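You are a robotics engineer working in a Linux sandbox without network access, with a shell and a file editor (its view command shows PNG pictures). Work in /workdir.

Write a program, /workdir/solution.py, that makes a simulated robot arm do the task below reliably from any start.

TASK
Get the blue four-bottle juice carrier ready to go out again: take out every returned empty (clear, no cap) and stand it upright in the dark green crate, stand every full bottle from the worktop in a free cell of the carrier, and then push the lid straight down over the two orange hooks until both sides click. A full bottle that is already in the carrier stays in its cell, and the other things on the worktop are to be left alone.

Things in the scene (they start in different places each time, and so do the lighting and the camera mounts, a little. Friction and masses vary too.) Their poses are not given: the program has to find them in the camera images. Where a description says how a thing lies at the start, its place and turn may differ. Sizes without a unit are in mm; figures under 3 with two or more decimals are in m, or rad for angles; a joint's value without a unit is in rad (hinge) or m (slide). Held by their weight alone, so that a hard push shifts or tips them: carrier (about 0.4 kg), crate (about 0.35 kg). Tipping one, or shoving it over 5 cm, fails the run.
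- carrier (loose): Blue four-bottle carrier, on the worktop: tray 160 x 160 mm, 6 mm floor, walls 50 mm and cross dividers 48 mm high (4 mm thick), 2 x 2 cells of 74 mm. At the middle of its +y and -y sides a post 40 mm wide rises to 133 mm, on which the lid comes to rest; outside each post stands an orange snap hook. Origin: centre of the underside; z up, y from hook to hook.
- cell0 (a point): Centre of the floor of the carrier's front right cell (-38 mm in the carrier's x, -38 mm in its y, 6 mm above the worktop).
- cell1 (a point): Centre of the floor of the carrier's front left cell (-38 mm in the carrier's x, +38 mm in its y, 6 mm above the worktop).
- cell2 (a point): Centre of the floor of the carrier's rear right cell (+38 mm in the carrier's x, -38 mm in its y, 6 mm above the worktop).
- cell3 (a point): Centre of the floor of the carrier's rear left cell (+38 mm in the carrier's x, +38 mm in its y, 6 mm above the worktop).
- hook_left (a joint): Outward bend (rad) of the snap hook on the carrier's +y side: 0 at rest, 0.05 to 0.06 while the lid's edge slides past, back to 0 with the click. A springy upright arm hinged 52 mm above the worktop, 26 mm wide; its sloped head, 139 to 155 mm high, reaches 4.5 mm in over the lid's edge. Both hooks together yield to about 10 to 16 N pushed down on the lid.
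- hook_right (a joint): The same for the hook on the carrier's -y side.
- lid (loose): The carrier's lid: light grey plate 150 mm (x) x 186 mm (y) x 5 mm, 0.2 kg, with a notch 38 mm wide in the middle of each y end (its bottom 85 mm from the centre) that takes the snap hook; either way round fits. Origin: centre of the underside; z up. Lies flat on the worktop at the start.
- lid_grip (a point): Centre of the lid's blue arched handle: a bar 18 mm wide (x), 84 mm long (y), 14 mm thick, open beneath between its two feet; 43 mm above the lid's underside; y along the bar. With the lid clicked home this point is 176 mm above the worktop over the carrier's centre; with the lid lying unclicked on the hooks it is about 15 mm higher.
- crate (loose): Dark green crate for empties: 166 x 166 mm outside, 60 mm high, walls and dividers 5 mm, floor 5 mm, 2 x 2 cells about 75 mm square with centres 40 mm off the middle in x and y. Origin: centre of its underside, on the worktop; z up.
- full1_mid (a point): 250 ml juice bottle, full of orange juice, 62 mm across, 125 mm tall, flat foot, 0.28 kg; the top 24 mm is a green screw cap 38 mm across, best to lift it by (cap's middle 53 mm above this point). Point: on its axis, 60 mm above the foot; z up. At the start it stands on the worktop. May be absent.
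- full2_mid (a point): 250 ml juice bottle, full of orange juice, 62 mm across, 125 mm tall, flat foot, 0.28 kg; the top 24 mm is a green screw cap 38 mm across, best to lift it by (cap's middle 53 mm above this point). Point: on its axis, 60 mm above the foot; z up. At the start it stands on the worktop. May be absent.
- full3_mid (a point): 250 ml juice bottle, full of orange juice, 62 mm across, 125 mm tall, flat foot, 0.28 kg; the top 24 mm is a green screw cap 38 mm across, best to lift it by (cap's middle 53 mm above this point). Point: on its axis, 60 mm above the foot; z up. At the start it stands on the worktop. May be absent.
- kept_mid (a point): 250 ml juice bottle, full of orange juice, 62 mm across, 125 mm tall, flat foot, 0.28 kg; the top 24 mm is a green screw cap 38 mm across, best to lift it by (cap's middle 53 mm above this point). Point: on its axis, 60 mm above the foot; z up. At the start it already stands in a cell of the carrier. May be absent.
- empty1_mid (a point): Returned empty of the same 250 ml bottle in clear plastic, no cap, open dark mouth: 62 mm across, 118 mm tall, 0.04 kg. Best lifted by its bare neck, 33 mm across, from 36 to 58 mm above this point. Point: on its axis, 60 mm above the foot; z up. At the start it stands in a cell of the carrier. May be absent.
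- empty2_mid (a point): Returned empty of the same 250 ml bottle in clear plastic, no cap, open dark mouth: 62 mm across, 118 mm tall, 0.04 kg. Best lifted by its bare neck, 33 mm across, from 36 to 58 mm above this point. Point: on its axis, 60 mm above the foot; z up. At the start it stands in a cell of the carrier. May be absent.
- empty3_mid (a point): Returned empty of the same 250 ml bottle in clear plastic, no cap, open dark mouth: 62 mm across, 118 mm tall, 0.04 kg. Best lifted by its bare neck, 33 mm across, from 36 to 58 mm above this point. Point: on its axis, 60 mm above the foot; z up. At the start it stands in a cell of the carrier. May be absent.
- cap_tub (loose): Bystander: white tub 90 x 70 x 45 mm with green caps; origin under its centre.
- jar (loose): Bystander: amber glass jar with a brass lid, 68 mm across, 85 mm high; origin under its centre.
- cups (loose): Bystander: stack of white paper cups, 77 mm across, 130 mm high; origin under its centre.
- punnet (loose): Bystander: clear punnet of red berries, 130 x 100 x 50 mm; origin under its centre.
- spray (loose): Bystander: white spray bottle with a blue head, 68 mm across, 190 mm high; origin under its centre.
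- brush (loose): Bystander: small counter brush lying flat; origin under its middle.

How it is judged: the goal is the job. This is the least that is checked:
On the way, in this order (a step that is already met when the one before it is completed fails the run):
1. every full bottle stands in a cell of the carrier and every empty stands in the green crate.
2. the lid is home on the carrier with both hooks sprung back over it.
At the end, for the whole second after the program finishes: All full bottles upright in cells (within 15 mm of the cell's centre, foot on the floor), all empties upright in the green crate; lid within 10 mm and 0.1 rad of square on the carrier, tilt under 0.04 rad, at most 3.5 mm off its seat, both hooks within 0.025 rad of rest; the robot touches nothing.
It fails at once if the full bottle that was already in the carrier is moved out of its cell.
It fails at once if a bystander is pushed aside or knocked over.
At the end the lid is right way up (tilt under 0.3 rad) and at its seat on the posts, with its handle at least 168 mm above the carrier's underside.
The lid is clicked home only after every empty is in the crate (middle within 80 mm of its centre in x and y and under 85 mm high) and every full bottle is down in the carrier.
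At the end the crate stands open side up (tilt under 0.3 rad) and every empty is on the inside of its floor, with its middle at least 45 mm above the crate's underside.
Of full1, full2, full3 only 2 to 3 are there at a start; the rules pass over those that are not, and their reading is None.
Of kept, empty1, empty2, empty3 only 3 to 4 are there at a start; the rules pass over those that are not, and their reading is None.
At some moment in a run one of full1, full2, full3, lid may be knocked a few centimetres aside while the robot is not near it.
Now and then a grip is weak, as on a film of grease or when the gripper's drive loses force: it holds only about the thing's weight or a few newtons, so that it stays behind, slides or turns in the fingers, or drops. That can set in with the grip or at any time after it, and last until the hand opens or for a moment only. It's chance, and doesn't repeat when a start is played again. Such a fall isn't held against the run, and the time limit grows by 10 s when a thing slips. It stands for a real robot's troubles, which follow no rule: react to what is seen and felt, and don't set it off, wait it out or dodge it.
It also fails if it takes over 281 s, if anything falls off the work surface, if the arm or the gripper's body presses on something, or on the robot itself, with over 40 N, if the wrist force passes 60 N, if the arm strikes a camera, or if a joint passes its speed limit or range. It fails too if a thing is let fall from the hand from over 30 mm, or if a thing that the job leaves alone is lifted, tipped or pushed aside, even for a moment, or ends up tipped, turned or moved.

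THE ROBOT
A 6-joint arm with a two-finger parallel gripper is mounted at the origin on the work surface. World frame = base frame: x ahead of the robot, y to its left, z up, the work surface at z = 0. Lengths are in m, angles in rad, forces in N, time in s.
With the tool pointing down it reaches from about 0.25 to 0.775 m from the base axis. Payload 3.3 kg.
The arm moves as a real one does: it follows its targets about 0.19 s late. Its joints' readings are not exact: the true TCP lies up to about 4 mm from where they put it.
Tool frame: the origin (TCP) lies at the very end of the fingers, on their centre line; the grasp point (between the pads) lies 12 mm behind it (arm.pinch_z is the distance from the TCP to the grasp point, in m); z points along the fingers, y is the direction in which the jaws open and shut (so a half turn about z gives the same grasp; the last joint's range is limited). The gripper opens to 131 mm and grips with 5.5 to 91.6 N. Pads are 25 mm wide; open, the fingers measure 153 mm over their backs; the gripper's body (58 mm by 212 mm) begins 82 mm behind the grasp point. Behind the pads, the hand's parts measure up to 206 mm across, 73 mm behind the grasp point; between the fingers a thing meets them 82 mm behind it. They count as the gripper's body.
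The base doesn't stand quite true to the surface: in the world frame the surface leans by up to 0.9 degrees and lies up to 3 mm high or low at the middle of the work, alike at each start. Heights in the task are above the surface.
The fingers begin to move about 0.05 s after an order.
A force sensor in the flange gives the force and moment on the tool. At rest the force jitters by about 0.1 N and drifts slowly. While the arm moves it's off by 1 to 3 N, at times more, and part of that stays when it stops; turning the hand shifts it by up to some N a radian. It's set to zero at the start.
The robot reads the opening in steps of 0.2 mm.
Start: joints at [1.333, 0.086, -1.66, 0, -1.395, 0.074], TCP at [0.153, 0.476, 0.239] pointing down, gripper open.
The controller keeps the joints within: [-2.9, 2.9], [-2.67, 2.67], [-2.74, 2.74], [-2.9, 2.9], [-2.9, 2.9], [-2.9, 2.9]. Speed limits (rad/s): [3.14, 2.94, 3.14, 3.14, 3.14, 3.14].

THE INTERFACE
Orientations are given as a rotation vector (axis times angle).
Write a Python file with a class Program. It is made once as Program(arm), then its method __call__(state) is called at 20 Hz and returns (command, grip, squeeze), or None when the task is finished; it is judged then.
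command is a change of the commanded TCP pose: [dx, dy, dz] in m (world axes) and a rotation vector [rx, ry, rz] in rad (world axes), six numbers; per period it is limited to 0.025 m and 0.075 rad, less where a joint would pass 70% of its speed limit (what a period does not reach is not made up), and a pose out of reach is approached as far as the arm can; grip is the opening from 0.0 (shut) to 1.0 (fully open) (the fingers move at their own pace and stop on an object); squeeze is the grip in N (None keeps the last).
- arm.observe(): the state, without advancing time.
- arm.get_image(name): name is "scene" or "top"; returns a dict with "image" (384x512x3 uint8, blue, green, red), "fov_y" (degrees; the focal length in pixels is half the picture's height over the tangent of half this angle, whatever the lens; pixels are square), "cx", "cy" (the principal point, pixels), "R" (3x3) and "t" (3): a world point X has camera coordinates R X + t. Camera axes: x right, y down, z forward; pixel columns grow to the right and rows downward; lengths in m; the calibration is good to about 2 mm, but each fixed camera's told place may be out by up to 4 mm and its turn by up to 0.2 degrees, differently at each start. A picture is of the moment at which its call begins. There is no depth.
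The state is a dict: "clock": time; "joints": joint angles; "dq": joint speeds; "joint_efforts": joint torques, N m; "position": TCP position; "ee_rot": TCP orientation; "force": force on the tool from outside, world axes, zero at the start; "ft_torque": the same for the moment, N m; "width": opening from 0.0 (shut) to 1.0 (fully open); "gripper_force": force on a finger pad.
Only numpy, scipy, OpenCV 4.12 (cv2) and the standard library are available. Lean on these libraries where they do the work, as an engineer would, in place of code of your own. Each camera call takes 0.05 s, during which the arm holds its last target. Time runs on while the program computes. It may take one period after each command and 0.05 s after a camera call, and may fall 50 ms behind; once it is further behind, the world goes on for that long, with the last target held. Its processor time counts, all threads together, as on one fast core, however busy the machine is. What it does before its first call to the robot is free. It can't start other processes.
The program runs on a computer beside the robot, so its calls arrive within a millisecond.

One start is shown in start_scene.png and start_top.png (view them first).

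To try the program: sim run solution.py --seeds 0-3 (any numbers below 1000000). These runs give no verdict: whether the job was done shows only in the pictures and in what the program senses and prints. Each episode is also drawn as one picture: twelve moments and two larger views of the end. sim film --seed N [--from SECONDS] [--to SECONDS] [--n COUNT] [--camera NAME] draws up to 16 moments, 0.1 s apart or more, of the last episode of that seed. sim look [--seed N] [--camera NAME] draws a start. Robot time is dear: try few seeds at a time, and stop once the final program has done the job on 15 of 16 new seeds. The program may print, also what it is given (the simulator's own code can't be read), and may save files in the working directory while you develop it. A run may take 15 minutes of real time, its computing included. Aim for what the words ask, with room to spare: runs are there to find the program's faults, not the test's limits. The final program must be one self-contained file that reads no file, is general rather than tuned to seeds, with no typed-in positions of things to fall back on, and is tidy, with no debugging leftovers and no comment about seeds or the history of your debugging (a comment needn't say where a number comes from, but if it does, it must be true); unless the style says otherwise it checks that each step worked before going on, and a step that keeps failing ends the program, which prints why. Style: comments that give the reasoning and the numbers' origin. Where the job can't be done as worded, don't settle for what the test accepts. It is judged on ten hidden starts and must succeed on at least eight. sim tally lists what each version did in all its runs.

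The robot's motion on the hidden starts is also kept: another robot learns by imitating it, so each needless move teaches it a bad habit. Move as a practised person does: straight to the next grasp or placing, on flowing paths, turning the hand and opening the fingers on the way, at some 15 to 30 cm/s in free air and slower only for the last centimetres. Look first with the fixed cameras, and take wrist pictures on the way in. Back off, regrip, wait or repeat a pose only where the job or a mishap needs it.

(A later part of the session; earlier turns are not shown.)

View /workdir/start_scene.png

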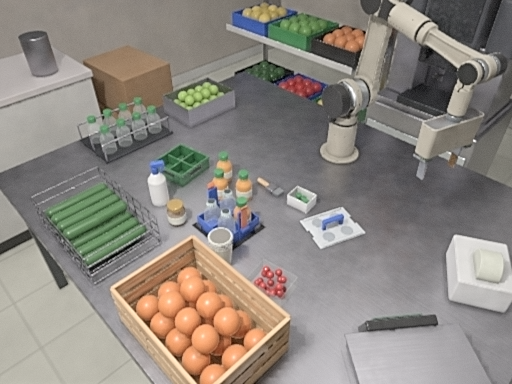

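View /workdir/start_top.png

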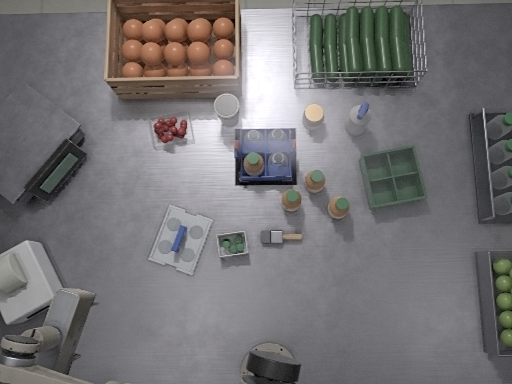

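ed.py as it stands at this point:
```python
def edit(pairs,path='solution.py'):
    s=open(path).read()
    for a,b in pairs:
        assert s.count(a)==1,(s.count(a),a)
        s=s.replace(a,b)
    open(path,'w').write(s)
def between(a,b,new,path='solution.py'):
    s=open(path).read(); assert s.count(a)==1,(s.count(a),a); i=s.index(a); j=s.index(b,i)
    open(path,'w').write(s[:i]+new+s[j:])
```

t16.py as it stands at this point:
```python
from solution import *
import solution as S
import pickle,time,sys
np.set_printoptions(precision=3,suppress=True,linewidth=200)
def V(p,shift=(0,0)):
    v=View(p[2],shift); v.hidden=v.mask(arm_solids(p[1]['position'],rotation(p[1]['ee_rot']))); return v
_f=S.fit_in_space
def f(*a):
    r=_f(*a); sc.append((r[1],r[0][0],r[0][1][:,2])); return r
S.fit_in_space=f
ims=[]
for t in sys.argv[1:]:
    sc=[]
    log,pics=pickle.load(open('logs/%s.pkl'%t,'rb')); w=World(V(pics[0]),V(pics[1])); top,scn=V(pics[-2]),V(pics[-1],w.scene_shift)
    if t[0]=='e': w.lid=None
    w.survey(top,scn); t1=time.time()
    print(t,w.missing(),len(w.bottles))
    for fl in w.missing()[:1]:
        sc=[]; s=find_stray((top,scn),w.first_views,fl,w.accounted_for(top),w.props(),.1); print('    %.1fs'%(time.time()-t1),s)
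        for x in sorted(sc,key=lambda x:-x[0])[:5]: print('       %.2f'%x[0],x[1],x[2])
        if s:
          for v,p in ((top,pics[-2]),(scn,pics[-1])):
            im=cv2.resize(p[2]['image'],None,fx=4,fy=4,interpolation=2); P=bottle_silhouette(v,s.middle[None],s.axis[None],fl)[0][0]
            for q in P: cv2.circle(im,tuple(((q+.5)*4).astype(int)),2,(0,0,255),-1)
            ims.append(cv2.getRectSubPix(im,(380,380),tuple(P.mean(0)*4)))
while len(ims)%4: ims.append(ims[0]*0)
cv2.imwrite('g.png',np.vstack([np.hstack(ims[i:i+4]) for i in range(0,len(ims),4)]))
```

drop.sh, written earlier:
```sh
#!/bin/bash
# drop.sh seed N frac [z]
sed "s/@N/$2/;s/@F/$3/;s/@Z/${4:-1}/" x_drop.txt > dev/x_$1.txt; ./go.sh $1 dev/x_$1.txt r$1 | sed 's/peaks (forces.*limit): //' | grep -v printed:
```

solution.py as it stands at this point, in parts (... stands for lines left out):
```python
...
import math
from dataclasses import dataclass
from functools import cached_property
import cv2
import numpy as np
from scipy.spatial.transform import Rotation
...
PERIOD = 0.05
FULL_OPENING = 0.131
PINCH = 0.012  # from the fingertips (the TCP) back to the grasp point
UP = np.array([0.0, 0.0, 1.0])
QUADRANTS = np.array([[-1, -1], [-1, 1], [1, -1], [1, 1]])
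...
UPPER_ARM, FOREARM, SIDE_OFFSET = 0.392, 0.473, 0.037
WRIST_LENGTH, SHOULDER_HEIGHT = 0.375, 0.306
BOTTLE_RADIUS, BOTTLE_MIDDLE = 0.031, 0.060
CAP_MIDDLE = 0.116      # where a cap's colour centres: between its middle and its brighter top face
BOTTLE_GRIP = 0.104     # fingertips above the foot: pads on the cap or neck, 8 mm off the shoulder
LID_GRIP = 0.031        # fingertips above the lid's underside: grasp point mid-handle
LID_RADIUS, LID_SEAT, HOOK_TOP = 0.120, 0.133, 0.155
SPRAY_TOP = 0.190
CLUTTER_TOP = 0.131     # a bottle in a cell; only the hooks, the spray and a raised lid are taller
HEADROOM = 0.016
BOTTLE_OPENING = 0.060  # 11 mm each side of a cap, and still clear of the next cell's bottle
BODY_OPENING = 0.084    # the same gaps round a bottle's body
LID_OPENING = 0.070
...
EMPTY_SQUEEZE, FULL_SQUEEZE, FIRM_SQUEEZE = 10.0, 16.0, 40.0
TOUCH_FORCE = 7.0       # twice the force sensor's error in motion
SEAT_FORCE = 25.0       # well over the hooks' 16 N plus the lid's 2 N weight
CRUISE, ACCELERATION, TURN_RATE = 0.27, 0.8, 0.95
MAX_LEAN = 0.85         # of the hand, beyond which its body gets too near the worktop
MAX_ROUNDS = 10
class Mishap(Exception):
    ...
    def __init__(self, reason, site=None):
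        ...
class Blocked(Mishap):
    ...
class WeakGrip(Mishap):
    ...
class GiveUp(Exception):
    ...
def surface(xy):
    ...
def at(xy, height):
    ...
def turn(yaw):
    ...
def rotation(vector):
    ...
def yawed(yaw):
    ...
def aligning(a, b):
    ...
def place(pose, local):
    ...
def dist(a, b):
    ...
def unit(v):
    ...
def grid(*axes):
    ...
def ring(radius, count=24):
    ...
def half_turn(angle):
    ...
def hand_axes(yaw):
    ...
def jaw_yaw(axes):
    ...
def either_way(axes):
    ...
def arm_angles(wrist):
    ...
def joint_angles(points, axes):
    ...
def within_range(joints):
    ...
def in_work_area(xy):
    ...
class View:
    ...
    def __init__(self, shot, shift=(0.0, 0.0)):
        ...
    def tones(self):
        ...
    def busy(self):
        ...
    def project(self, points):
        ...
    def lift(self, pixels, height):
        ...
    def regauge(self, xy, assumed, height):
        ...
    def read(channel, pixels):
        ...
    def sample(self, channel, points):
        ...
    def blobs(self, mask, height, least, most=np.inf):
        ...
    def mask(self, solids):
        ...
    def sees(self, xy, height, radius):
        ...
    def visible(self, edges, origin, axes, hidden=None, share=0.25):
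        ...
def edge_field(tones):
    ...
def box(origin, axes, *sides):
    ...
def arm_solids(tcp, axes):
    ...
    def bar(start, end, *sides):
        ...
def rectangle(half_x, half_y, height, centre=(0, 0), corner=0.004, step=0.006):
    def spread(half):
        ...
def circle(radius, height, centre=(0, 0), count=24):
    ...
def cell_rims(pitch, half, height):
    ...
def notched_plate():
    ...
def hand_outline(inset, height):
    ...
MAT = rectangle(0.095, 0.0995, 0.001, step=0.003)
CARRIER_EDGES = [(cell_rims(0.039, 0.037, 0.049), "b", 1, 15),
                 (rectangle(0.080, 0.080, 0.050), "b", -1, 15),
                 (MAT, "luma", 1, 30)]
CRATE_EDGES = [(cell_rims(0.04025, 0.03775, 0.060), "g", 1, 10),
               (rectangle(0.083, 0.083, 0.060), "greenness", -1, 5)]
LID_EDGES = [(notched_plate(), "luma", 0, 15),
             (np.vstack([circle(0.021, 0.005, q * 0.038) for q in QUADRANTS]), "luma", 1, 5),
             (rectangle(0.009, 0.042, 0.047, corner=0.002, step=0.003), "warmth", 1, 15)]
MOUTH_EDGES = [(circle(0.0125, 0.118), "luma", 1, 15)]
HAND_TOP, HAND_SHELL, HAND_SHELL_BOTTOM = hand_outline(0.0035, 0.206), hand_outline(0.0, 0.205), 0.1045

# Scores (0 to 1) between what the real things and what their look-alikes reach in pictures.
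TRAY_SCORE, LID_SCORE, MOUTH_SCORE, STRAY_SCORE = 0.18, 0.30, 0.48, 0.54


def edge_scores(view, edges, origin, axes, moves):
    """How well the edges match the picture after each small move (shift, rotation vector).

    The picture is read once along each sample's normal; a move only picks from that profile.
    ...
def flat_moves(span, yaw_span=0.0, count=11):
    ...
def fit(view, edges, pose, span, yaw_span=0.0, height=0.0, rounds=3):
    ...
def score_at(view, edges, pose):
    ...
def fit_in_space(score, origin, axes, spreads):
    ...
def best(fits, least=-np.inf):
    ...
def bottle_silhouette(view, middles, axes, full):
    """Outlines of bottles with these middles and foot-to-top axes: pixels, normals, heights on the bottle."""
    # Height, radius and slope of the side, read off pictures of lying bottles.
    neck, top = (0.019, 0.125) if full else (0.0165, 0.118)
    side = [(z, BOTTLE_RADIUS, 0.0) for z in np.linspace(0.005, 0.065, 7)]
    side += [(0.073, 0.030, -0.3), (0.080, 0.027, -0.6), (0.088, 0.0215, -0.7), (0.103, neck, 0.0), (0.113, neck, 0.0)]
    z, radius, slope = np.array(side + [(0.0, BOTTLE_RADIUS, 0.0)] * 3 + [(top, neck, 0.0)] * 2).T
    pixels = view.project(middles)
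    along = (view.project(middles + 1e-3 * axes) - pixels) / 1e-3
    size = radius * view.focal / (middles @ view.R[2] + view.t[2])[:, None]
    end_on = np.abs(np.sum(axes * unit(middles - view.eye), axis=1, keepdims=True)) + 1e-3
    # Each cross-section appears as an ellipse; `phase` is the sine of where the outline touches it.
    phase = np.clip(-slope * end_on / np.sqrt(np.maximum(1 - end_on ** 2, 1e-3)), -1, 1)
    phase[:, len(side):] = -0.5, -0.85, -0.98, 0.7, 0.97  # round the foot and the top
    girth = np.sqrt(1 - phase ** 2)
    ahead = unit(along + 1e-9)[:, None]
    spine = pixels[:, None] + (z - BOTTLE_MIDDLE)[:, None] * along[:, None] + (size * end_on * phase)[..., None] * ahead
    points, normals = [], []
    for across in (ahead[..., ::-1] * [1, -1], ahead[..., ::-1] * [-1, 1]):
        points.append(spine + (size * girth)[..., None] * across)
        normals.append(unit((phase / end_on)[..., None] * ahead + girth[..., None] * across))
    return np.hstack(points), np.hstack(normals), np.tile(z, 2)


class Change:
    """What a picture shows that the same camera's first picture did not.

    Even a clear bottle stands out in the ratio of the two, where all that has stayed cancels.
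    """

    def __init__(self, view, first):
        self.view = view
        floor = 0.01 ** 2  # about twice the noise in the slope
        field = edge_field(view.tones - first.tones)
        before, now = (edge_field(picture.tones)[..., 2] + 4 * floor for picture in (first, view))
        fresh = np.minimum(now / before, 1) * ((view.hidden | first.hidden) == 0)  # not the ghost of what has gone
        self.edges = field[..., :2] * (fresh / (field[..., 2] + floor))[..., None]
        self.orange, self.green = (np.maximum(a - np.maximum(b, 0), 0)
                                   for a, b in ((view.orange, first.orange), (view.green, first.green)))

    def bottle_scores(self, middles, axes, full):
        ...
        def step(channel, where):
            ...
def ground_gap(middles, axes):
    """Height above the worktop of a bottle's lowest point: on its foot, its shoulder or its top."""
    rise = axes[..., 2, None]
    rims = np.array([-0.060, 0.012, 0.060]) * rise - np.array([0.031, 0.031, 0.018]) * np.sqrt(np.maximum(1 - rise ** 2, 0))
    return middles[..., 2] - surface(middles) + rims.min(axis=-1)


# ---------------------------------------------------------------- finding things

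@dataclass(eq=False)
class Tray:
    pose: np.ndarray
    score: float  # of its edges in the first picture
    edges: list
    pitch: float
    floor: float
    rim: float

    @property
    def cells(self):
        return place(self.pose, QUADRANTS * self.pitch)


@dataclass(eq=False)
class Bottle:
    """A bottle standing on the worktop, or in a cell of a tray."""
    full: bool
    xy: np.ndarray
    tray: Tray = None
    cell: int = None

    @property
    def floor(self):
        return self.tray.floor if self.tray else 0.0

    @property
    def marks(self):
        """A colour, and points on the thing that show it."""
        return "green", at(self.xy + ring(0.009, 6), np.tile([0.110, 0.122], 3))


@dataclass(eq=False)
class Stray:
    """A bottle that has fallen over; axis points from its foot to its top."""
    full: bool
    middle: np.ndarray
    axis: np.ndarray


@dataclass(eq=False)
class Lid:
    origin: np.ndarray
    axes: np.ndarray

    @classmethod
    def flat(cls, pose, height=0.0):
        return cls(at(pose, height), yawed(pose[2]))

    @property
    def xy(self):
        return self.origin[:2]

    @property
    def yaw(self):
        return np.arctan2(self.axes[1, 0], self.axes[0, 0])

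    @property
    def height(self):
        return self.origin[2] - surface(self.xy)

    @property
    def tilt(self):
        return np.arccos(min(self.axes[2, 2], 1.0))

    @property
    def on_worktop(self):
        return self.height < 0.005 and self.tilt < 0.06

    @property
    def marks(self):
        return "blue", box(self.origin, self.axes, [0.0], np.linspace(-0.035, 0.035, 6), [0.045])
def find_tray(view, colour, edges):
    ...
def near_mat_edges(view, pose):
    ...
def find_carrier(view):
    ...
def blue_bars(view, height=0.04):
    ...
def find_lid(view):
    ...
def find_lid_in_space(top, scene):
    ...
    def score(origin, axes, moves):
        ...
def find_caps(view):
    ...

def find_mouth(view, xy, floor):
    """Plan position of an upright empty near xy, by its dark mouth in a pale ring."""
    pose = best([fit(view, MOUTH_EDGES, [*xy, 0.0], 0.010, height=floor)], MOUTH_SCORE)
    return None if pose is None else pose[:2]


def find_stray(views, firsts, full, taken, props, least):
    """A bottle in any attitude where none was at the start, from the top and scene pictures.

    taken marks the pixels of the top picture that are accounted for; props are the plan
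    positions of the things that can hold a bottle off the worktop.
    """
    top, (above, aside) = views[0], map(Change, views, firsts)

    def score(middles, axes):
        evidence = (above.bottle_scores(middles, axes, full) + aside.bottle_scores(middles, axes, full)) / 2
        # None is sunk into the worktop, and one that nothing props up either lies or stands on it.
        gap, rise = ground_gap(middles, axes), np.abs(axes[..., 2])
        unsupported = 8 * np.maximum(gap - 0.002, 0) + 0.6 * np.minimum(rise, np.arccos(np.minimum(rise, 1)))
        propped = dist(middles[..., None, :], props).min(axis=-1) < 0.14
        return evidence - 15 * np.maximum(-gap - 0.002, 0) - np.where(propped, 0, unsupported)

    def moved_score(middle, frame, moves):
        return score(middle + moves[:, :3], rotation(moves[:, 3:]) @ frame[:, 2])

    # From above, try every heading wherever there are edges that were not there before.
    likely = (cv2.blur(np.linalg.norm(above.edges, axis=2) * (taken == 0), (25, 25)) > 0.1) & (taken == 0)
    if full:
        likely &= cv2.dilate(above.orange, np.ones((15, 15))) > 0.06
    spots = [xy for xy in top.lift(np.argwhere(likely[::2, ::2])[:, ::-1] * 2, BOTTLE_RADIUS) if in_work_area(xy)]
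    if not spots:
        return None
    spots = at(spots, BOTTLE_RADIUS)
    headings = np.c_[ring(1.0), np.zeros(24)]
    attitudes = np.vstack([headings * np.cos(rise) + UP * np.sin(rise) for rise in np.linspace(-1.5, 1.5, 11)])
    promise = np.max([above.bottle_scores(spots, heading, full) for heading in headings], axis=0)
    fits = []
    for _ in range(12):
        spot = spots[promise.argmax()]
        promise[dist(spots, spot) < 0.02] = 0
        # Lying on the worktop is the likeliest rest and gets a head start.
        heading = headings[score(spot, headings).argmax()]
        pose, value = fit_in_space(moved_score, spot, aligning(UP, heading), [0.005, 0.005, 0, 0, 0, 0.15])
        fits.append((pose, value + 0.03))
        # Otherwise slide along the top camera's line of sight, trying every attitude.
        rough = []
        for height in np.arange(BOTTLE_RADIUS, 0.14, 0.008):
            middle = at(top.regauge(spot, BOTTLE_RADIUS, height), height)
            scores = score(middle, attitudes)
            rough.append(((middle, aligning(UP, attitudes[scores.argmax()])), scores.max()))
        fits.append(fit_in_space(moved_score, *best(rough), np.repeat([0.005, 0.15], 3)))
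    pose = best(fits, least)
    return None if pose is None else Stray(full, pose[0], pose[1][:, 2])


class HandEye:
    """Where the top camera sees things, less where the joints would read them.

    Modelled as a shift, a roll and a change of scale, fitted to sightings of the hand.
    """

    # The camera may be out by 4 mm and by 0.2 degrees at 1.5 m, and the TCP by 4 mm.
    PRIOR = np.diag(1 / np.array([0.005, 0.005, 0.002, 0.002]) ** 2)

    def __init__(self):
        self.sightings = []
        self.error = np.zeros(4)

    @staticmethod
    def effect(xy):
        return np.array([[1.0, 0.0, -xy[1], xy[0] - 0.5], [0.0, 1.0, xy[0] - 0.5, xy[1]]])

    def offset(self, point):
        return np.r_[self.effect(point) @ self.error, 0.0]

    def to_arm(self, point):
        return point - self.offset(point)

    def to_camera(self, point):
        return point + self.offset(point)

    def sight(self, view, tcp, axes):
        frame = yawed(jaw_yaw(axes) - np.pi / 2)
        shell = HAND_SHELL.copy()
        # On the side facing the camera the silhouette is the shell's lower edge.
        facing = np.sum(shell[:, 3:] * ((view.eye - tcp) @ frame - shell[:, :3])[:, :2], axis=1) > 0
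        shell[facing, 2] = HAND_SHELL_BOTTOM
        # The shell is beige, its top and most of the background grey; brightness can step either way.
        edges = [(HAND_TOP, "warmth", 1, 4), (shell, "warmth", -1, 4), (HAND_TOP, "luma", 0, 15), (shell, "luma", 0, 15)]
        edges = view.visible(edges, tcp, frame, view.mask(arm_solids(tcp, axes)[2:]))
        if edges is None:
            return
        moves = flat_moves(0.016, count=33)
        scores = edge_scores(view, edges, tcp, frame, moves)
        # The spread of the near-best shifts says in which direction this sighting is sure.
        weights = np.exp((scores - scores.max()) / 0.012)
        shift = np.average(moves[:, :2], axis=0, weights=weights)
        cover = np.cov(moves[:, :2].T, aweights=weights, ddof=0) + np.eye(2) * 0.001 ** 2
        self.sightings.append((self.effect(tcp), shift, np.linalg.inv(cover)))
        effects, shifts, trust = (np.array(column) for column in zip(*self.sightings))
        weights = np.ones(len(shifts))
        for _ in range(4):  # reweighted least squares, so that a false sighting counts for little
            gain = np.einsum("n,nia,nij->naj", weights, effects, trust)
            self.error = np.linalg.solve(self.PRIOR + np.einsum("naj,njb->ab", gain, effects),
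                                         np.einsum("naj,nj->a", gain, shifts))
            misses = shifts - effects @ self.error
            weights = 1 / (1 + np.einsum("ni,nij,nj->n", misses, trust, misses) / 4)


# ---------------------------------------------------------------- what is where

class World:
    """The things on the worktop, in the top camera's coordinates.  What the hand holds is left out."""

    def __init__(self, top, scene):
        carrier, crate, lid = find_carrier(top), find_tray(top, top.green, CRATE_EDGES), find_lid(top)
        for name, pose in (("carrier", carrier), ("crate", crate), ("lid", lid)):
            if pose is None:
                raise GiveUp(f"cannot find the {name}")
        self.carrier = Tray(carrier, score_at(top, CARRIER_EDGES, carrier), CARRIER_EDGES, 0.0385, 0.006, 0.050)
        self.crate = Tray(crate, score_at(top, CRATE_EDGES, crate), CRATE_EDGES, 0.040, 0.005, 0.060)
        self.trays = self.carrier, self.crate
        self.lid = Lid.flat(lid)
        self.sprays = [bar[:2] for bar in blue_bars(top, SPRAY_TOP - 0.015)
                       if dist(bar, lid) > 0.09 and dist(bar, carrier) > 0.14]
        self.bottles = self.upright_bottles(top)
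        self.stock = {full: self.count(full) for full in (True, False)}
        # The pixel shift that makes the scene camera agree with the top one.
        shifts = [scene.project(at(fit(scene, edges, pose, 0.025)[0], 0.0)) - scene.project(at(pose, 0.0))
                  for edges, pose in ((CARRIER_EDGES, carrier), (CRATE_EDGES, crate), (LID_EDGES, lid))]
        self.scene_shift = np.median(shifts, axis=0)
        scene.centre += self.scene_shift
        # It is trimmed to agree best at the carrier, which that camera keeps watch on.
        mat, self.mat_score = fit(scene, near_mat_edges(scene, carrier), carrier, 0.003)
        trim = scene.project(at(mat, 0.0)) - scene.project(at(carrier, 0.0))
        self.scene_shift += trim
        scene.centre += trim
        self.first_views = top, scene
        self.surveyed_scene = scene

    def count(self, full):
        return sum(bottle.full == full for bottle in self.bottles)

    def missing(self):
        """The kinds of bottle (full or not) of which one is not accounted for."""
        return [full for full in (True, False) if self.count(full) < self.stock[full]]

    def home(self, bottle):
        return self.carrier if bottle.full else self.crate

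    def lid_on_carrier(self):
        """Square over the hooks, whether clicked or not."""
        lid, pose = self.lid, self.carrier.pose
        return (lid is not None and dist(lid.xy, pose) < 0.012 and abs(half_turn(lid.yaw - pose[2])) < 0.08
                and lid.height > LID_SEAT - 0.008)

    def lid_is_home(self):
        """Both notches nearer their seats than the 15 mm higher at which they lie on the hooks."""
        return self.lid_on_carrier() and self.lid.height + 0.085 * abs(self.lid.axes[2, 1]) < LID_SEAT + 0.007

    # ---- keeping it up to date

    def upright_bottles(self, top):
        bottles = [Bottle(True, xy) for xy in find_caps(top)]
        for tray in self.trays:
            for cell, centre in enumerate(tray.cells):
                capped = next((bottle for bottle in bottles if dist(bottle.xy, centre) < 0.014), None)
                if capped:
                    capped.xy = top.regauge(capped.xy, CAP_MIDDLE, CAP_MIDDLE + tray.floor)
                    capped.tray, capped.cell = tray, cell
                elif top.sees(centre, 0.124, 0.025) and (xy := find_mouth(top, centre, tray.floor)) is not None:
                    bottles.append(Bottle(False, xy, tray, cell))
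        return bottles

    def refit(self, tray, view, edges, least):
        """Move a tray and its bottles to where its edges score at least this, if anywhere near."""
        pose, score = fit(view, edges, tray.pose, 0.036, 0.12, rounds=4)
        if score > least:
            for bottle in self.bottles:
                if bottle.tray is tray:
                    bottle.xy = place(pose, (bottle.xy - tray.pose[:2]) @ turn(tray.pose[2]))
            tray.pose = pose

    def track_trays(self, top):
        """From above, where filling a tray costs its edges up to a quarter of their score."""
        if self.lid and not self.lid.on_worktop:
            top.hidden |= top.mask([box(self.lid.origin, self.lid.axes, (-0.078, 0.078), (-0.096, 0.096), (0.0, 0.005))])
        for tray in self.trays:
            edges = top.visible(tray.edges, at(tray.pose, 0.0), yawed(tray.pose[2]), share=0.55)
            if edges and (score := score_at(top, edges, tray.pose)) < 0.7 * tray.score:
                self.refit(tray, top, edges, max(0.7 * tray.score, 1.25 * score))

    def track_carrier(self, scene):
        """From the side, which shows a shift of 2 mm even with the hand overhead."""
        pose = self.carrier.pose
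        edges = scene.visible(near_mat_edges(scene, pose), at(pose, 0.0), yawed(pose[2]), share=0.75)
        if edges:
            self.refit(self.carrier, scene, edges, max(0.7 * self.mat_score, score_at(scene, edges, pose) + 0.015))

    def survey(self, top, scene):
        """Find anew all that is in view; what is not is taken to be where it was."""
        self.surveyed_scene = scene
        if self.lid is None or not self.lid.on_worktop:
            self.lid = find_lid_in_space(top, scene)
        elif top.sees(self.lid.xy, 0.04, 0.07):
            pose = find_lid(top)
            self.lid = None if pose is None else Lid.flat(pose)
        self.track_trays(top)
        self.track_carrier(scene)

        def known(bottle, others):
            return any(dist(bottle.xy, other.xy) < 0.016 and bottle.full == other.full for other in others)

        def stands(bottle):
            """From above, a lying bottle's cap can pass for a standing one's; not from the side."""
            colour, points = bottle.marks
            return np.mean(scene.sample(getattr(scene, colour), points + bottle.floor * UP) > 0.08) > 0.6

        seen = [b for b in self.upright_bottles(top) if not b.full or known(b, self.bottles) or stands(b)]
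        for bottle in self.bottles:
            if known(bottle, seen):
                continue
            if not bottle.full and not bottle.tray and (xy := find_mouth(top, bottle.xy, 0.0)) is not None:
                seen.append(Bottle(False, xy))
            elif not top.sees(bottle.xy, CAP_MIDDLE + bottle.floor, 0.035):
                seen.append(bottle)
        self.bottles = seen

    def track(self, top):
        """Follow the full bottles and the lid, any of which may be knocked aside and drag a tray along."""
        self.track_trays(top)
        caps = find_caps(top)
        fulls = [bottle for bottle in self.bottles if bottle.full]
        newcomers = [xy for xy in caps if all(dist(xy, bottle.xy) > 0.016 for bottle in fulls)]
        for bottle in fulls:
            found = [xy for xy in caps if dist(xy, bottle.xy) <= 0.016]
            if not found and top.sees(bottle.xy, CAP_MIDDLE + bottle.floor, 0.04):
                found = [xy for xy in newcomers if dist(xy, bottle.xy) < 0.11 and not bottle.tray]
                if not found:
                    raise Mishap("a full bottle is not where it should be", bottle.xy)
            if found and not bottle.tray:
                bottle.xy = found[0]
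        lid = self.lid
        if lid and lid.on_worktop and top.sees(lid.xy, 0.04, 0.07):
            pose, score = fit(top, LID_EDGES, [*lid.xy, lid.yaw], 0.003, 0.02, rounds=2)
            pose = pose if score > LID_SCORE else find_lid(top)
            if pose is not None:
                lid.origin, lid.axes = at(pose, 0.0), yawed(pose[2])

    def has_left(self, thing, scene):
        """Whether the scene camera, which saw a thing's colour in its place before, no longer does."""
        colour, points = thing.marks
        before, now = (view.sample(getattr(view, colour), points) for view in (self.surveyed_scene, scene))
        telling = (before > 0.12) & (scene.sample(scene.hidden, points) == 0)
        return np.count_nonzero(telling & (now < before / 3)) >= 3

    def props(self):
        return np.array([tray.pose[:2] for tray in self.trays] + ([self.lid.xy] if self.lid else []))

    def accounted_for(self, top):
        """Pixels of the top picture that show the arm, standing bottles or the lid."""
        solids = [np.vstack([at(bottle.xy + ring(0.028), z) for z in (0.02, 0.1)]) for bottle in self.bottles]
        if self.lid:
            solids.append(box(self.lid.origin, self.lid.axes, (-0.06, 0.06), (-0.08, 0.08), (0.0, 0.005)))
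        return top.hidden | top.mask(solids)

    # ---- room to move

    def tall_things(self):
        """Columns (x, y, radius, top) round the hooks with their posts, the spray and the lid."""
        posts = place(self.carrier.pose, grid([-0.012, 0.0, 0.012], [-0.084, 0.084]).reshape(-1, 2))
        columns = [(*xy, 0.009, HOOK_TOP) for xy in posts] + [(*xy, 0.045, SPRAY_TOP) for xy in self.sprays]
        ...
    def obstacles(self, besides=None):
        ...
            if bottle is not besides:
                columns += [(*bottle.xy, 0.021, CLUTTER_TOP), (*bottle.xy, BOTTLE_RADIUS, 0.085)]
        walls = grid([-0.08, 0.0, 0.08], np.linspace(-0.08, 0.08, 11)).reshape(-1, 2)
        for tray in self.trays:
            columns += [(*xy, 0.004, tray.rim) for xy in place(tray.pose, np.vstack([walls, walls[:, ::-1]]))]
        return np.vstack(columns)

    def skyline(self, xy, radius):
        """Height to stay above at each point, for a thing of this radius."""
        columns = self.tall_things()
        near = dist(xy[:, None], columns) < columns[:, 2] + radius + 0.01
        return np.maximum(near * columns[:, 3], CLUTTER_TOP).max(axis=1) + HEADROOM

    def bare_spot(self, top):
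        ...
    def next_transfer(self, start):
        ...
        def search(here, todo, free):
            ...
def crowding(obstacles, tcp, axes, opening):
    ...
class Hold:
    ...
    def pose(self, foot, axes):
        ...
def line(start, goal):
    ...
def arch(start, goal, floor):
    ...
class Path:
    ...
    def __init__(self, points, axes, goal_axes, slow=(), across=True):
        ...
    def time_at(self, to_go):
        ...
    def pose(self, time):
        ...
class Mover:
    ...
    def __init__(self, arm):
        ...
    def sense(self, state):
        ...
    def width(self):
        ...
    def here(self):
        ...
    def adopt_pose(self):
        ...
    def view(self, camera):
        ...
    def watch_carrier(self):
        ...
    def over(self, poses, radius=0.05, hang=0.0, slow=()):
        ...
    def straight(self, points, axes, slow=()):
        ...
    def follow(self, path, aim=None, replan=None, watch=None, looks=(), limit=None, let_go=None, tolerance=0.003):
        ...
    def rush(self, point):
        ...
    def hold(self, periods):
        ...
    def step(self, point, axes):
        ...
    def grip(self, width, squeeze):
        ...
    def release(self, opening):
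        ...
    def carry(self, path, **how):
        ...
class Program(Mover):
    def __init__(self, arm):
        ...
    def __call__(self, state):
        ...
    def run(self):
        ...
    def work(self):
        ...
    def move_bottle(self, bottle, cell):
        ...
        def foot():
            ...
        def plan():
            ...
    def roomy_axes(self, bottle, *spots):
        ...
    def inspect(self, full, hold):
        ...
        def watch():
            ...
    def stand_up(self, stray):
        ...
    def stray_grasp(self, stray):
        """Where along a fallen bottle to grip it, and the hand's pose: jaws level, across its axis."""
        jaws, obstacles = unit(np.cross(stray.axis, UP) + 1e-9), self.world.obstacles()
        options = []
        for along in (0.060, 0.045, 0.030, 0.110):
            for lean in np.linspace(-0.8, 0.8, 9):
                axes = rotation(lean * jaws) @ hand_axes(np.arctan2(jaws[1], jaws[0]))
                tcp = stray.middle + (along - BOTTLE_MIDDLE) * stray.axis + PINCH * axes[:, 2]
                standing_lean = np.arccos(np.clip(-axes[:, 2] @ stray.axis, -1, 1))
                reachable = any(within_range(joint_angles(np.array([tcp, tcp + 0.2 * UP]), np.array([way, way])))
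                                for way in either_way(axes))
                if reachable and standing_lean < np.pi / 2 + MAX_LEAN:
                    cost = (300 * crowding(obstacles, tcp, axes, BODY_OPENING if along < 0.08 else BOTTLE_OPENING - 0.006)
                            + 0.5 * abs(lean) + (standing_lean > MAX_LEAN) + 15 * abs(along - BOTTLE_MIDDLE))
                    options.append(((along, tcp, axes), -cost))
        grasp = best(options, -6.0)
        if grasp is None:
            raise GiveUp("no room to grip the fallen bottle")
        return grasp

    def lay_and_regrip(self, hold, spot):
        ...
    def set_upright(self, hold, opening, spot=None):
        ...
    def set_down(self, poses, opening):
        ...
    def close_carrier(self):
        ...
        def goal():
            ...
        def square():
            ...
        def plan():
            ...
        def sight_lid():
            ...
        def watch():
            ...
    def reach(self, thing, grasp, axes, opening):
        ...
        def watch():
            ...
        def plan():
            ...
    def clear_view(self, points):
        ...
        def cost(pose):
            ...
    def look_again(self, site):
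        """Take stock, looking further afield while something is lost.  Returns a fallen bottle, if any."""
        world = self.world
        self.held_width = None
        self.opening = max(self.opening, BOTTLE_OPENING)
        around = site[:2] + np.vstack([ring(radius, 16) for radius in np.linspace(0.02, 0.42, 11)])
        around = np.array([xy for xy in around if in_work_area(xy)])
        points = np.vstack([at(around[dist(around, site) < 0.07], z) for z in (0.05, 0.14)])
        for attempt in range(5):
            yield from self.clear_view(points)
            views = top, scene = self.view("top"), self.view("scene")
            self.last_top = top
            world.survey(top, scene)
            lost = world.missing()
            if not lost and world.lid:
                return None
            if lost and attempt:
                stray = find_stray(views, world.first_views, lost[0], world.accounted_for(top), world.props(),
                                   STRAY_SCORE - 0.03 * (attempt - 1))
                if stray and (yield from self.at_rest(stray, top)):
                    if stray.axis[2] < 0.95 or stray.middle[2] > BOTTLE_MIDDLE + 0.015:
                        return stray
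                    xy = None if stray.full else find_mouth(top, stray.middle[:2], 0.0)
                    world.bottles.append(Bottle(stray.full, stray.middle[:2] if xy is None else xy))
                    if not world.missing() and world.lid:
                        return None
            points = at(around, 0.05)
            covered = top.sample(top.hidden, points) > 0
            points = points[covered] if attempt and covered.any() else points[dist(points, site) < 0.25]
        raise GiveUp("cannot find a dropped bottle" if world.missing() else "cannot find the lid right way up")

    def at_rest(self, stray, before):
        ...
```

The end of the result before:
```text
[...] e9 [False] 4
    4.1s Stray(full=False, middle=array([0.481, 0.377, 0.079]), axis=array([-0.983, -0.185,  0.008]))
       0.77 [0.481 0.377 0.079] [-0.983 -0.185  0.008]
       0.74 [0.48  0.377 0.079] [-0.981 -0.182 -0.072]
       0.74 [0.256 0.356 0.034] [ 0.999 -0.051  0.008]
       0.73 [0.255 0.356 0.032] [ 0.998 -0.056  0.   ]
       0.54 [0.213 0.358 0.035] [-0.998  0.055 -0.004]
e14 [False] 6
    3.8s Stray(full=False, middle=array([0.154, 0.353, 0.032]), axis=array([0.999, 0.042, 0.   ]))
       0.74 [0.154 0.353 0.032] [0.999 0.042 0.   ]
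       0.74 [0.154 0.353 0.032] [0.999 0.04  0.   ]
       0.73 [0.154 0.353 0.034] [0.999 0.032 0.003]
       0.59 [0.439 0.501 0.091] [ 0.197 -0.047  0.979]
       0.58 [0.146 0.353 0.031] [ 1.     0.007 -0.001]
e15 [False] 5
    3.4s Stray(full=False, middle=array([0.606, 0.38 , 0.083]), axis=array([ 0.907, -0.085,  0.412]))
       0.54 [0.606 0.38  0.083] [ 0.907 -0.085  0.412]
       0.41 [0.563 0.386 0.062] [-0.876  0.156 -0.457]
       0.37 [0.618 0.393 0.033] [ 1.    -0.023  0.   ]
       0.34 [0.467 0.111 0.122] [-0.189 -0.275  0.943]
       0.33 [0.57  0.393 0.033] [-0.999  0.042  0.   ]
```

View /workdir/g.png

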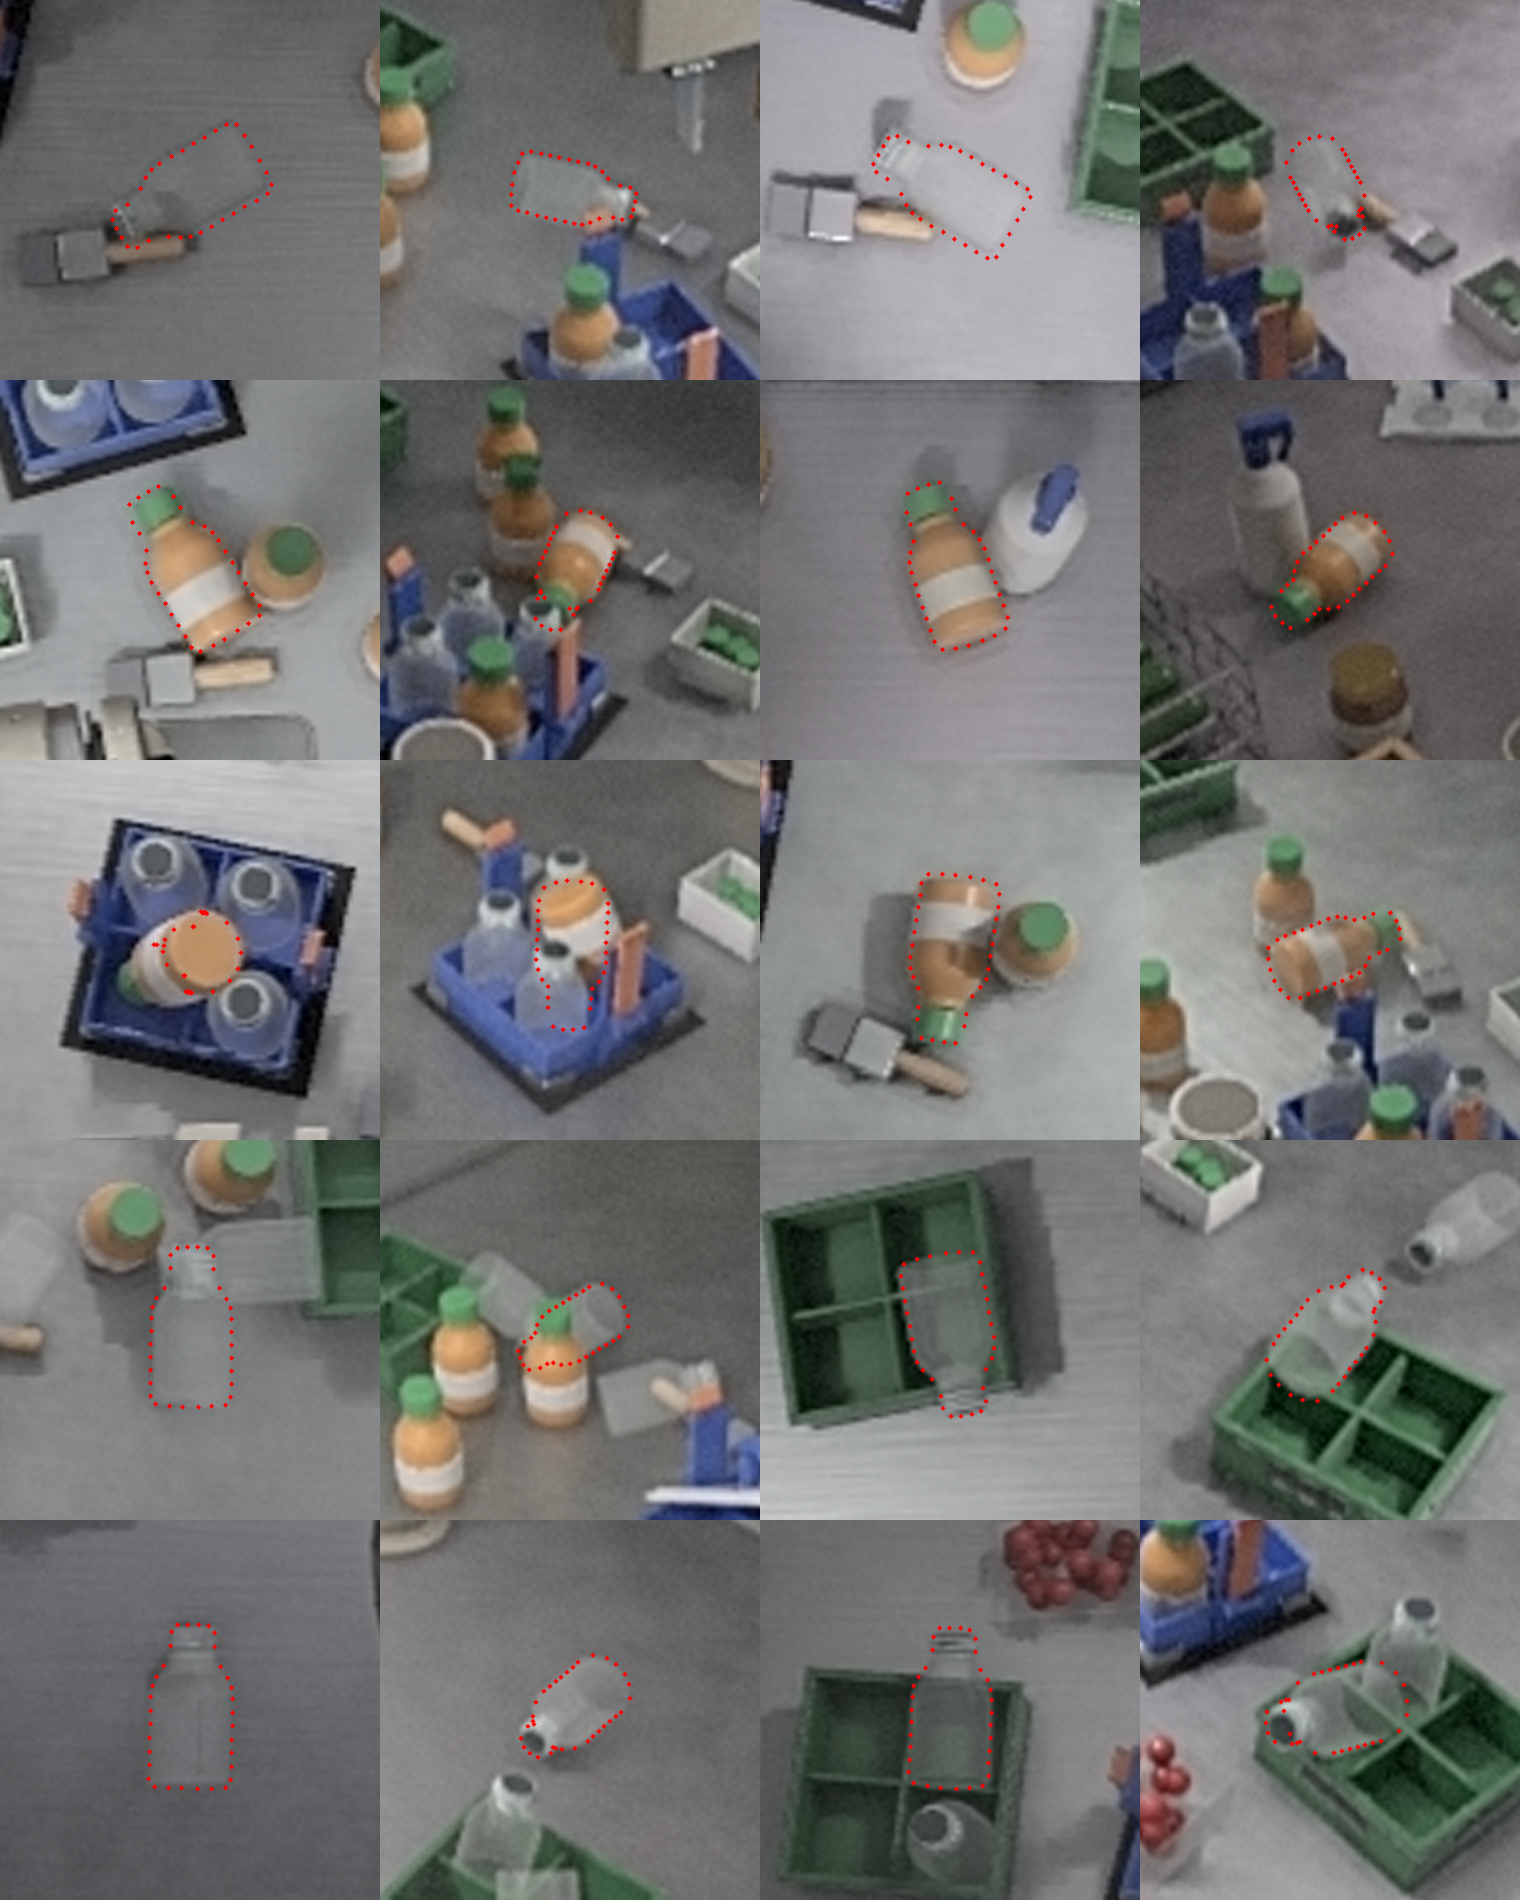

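```bash
cd /workdir && python - <<'E'
from ed import *
edit([
('''    Even a clear bottle stands out in the ratio of the two, where all that has stayed cancels.
    """

    def __init__(self, view, first):
        self.view = view
''','''    Even a clear bottle stands out in the ratio of the two, where all that has stayed cancels.
    The solids of the bottles `known` to stand in the picture are left out, and those of the
    `original` bottles count less, since one that has gone leaves a ghost of its own shape.
    """

    def __init__(self, view, first, known=(), original=()):
        self.view = view
        self.open = (view.hidden | first.hidden | view.mask(known)) == 0
'''),
('''        fresh = np.minimum(now / before, 1) * ((view.hidden | first.hidden) == 0)  # not the ghost of what has gone
''','''        fresh = np.minimum(now / before, np.where(view.mask(original), np.float32(0.6), np.float32(1))) * self.open
'''),
('''np.maximum(a - np.maximum(b, 0), 0)
''','''np.maximum(a - np.maximum(b, 0), 0) * self.open
'''),
('''def find_stray(views, firsts, full, taken, props, least):
    """A bottle in any attitude where none was at the start, from the top and scene pictures.

    taken marks the pixels of the top picture that are accounted for; props are the plan
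    positions of the things that can hold a bottle off the worktop.
    """
    top, (above, aside) = views[0], map(Change, views, firsts)
''','''def find_stray(above, aside, full, props, least):
    """A bottle in any attitude, from the changes in the top and scene pictures.

    props are the plan positions of the things that can hold a bottle off the worktop.
    """
    top = above.view
'''),
('''np.linalg.norm(above.edges, axis=2) * (taken == 0), (25, 25)) > 0.1) & (taken == 0)''','''np.linalg.norm(above.edges, axis=2), (25, 25)) > 0.08) & above.open'''),
('''    @property
    def marks(self):
        """A colour''','''    @property
    def solid(self):
        """Corners of its hull, with a pixel to spare."""
        return np.vstack([at(self.xy + ring(radius, 12), self.floor + z)
                          for radius, z in ((0.035, 0.0), (0.035, 0.08), (0.023, 0.128))])

    @property
    def marks(self):
        """A colour'''),
('''        self.stock = {''','''        self.first_solids = [bottle.solid for bottle in self.bottles]
        self.stock = {'''),
('''find_stray(views, world.first_views, lost[0], world.accounted_for(top), world.props(),
                                   STRAY_SCORE - 0.03 * (attempt - 1))''','''world.find_stray(top, scene, lost[0], STRAY_SCORE - 0.04 * (attempt - 1))'''),
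('views = top, scene = self.view("top")','top, scene = self.view("top")'),
('0.48, 0.54','0.48, 0.42'),
('''        jaws, obstacles = unit(np.cross(stray.axis, UP) + 1e-9), self.world.obstacles()
''','''        jaws = unit(np.cross(stray.axis, UP) + 1e-9)
        obstacles = np.vstack([self.world.obstacles(), self.world.low_clutter(self.last_top, stray)])
'''),
('for along in (0.060, 0.045, 0.030, 0.110):','for along in (0.060, 0.045, 0.030, 0.018, 0.110):'),
('''    def skyline(''','''    def low_clutter(self, top, stray):
        """Columns on the edges round a fallen bottle that were there from the start, such as the brush's."""
        xy = stray.middle[:2] + grid(*[np.linspace(-0.11, 0.11, 45)] * 2).reshape(-1, 2)
        xy = xy[top.sample(top.busy * self.first_views[0].busy, at(xy, 0.015)) > 0.9]
        return np.c_[xy, np.zeros(len(xy)), np.full(len(xy), 0.025)]

    def skyline('''),
])
between('    def props(self):','    # ---- room to move','''    def find_stray(self, top, scene, full, least):
        known = [bottle.solid for bottle in self.bottles]
        changes = [Change(view, first, known, self.first_solids) for view, first in zip((top, scene), self.first_views)]
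        props = [tray.pose[:2] for tray in self.trays] + ([self.lid.xy] if self.lid else [])
        return find_stray(*changes, full, np.array(props), least)

''')
E
sed -i 's/s=find_stray(.*,.1);/s=w.find_stray(top,scn,fl,.1);/;s/\[:5\]: print/[:4]: print/' t16.py; python t16.py r0 r4 d1 d6 d7 d12 e7 e15; (./drop.sh 0 1 0.5 > o1 & ./drop.sh 6 1 0.6 > o2 & ./drop.sh 4 1 0.5 >o3 & wait; cat o1 o2 o3)
```

```text
r0 [False] 4
    3.8s Stray(full=False, middle=array([ 0.431, -0.091,  0.03 ]), axis=array([-0.484,  0.875, -0.   ]))
       0.57 [ 0.431 -0.092  0.029] [-0.487  0.873  0.002]
       0.56 [ 0.431 -0.091  0.03 ] [-0.484  0.875 -0.   ]
       0.40 [ 0.45  -0.126  0.028] [ 0.492 -0.87  -0.001]
       0.39 [ 0.456 -0.123  0.03 ] [ 0.428 -0.904  0.   ]
r4 [False] 4
    3.0s Stray(full=False, middle=array([ 0.395, -0.122,  0.03 ]), axis=array([0.439, 0.899, 0.   ]))
       0.44 [ 0.395 -0.122  0.029] [ 0.435  0.901 -0.001]
       0.43 [ 0.395 -0.122  0.03 ] [0.439 0.899 0.   ]
       0.29 [ 0.385 -0.138  0.031] [-0.519 -0.855 -0.002]
       0.29 [ 0.385 -0.138  0.03 ] [-0.52  -0.854  0.   ]
d1 [True] 6
    2.3s Stray(full=True, middle=array([ 0.441, -0.036,  0.031]), axis=array([0.9  , 0.436, 0.   ]))
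       0.46 [ 0.44  -0.036  0.032] [ 0.896  0.443 -0.001]
       0.46 [ 0.44  -0.036  0.032] [ 0.897  0.442 -0.001]
       0.46 [ 0.441 -0.036  0.031] [0.9   0.436 0.   ]
       0.46 [ 0.441 -0.036  0.03 ] [0.9   0.435 0.   ]
d6 [True] 5
    2.4s Stray(full=True, middle=array([ 0.728, -0.252,  0.03 ]), axis=array([0.955, 0.295, 0.   ]))
       0.64 [ 0.729 -0.25   0.032] [0.954 0.3   0.001]
       0.64 [ 0.729 -0.249  0.034] [0.945 0.328 0.001]
       0.64 [ 0.729 -0.251  0.032] [0.958 0.285 0.002]
       0.63 [ 0.728 -0.252  0.03 ] [0.955 0.295 0.   ]
d7 [True] 5
    2.3s Stray(full=True, middle=array([0.444, 0.147, 0.079]), axis=array([ 0.156,  0.26 , -0.953]))
       0.29 [0.444 0.147 0.079] [ 0.156  0.26  -0.953]
       0.25 [0.456 0.118 0.1  ] [-0.134 -0.025  0.991]
       0.22 [0.414 0.157 0.099] [ 0.14   0.177 -0.974]
       0.20 [0.459 0.11  0.135] [-0.175 -0.366  0.914]
d12 [True] 6
    2.4s Stray(full=True, middle=array([ 0.498, -0.085,  0.03 ]), axis=array([-0.991,  0.138,  0.   ]))
       0.50 [ 0.497 -0.085  0.032] [-0.989  0.146 -0.   ]
       0.50 [ 0.498 -0.085  0.03 ] [-0.991  0.138  0.   ]
       0.50 [ 0.497 -0.085  0.03 ] [-0.99   0.138  0.   ]
       0.45 [ 0.495 -0.087  0.03 ] [-0.979  0.202  0.001]
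e7 [False] 3
    3.4s Stray(full=False, middle=array([ 0.379, -0.261,  0.029]), axis=array([0.999, 0.037, 0.   ]))
       0.51 [ 0.379 -0.261  0.029] [0.999 0.037 0.   ]
       0.51 [ 0.379 -0.261  0.03 ] [0.999 0.032 0.002]
       0.39 [ 0.335 -0.263  0.032] [-0.998 -0.059  0.005]
       0.38 [ 0.43  -0.296  0.033] [-0.129  0.954 -0.269]
e15 [False] 5
    3.7s Stray(full=False, middle=array([0.605, 0.38 , 0.082]), axis=array([ 0.906, -0.09 ,  0.414]))
       0.53 [0.605 0.38  0.082] [ 0.906 -0.09   0.414]
       0.39 [0.564 0.383 0.061] [-0.902  0.035 -0.431]
       0.36 [0.618 0.393 0.033] [ 1.    -0.021  0.   ]
       0.34 [ 0.661 -0.064  0.032] [ 0.909 -0.417  0.001]
seed 0: ran (60.23 s, 2.58 s of it while the program computed)
  {'wrist_N': 28.05, 'joint_speed': 0.38}
    DROP at 5.5 [ 0.507 -0.147  0.305] 0.033
    5.8 s: it slipped out of the fingers
    10.8 stray False [ 0.432 -0.09   0.03 ] [-0.5   0.87 -0.  ]
    done: the bottles are exchanged and the lid is seen to be home
    lid [ 0.  -0.4] h 131.9 tilt 0.011 yaw 0.002 stock {True: 3, False: 2} eye [ 5.8  1.3 -1.1  3.7] 22
seed 0 drawn, picture: /workdir/pics/film_52_0.png
seed 6: ran (43.95 s, 0.3 s of it while the program computed)
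  {'wrist_N': 23.69, 'joint_speed': 0.32}
    DROP at 5.2 [0.542 0.029 0.281] 0.038
    5.6 s: it slipped out of the fingers
    8.6 s: the grip has gone weak
    done: the bottles are exchanged and the lid is seen to be home
    lid [0.4 0.5] h 134.1 tilt 0.044 yaw 0.010 stock {True: 4, False: 2} eye [ 0.5 -1.3  1.2  2.4] 29
seed 6 drawn, picture: /workdir/pics/film_53_6.png
seed 4: ran (65.95 s, 2.0 s of it while the program computed)
  {'wrist_N': 28.84, 'joint_speed': 0.39}
    DROP at 5.6 [ 0.549 -0.167  0.302] 0.033
    6.0 s: it slipped out of the fingers
    10.4 stray False [ 0.397 -0.117  0.03 ] [0.36 0.93 0.  ]
    done: the bottles are exchanged and the lid is seen to be home
    lid [-1.3  0.1] h 134.4 tilt 0.017 yaw 0.002 stock {True: 3, False: 2} eye [-1.2 -1.3 -1.9  2.1] 31
seed 4 drawn, picture: /workdir/pics/film_54_4.png
```

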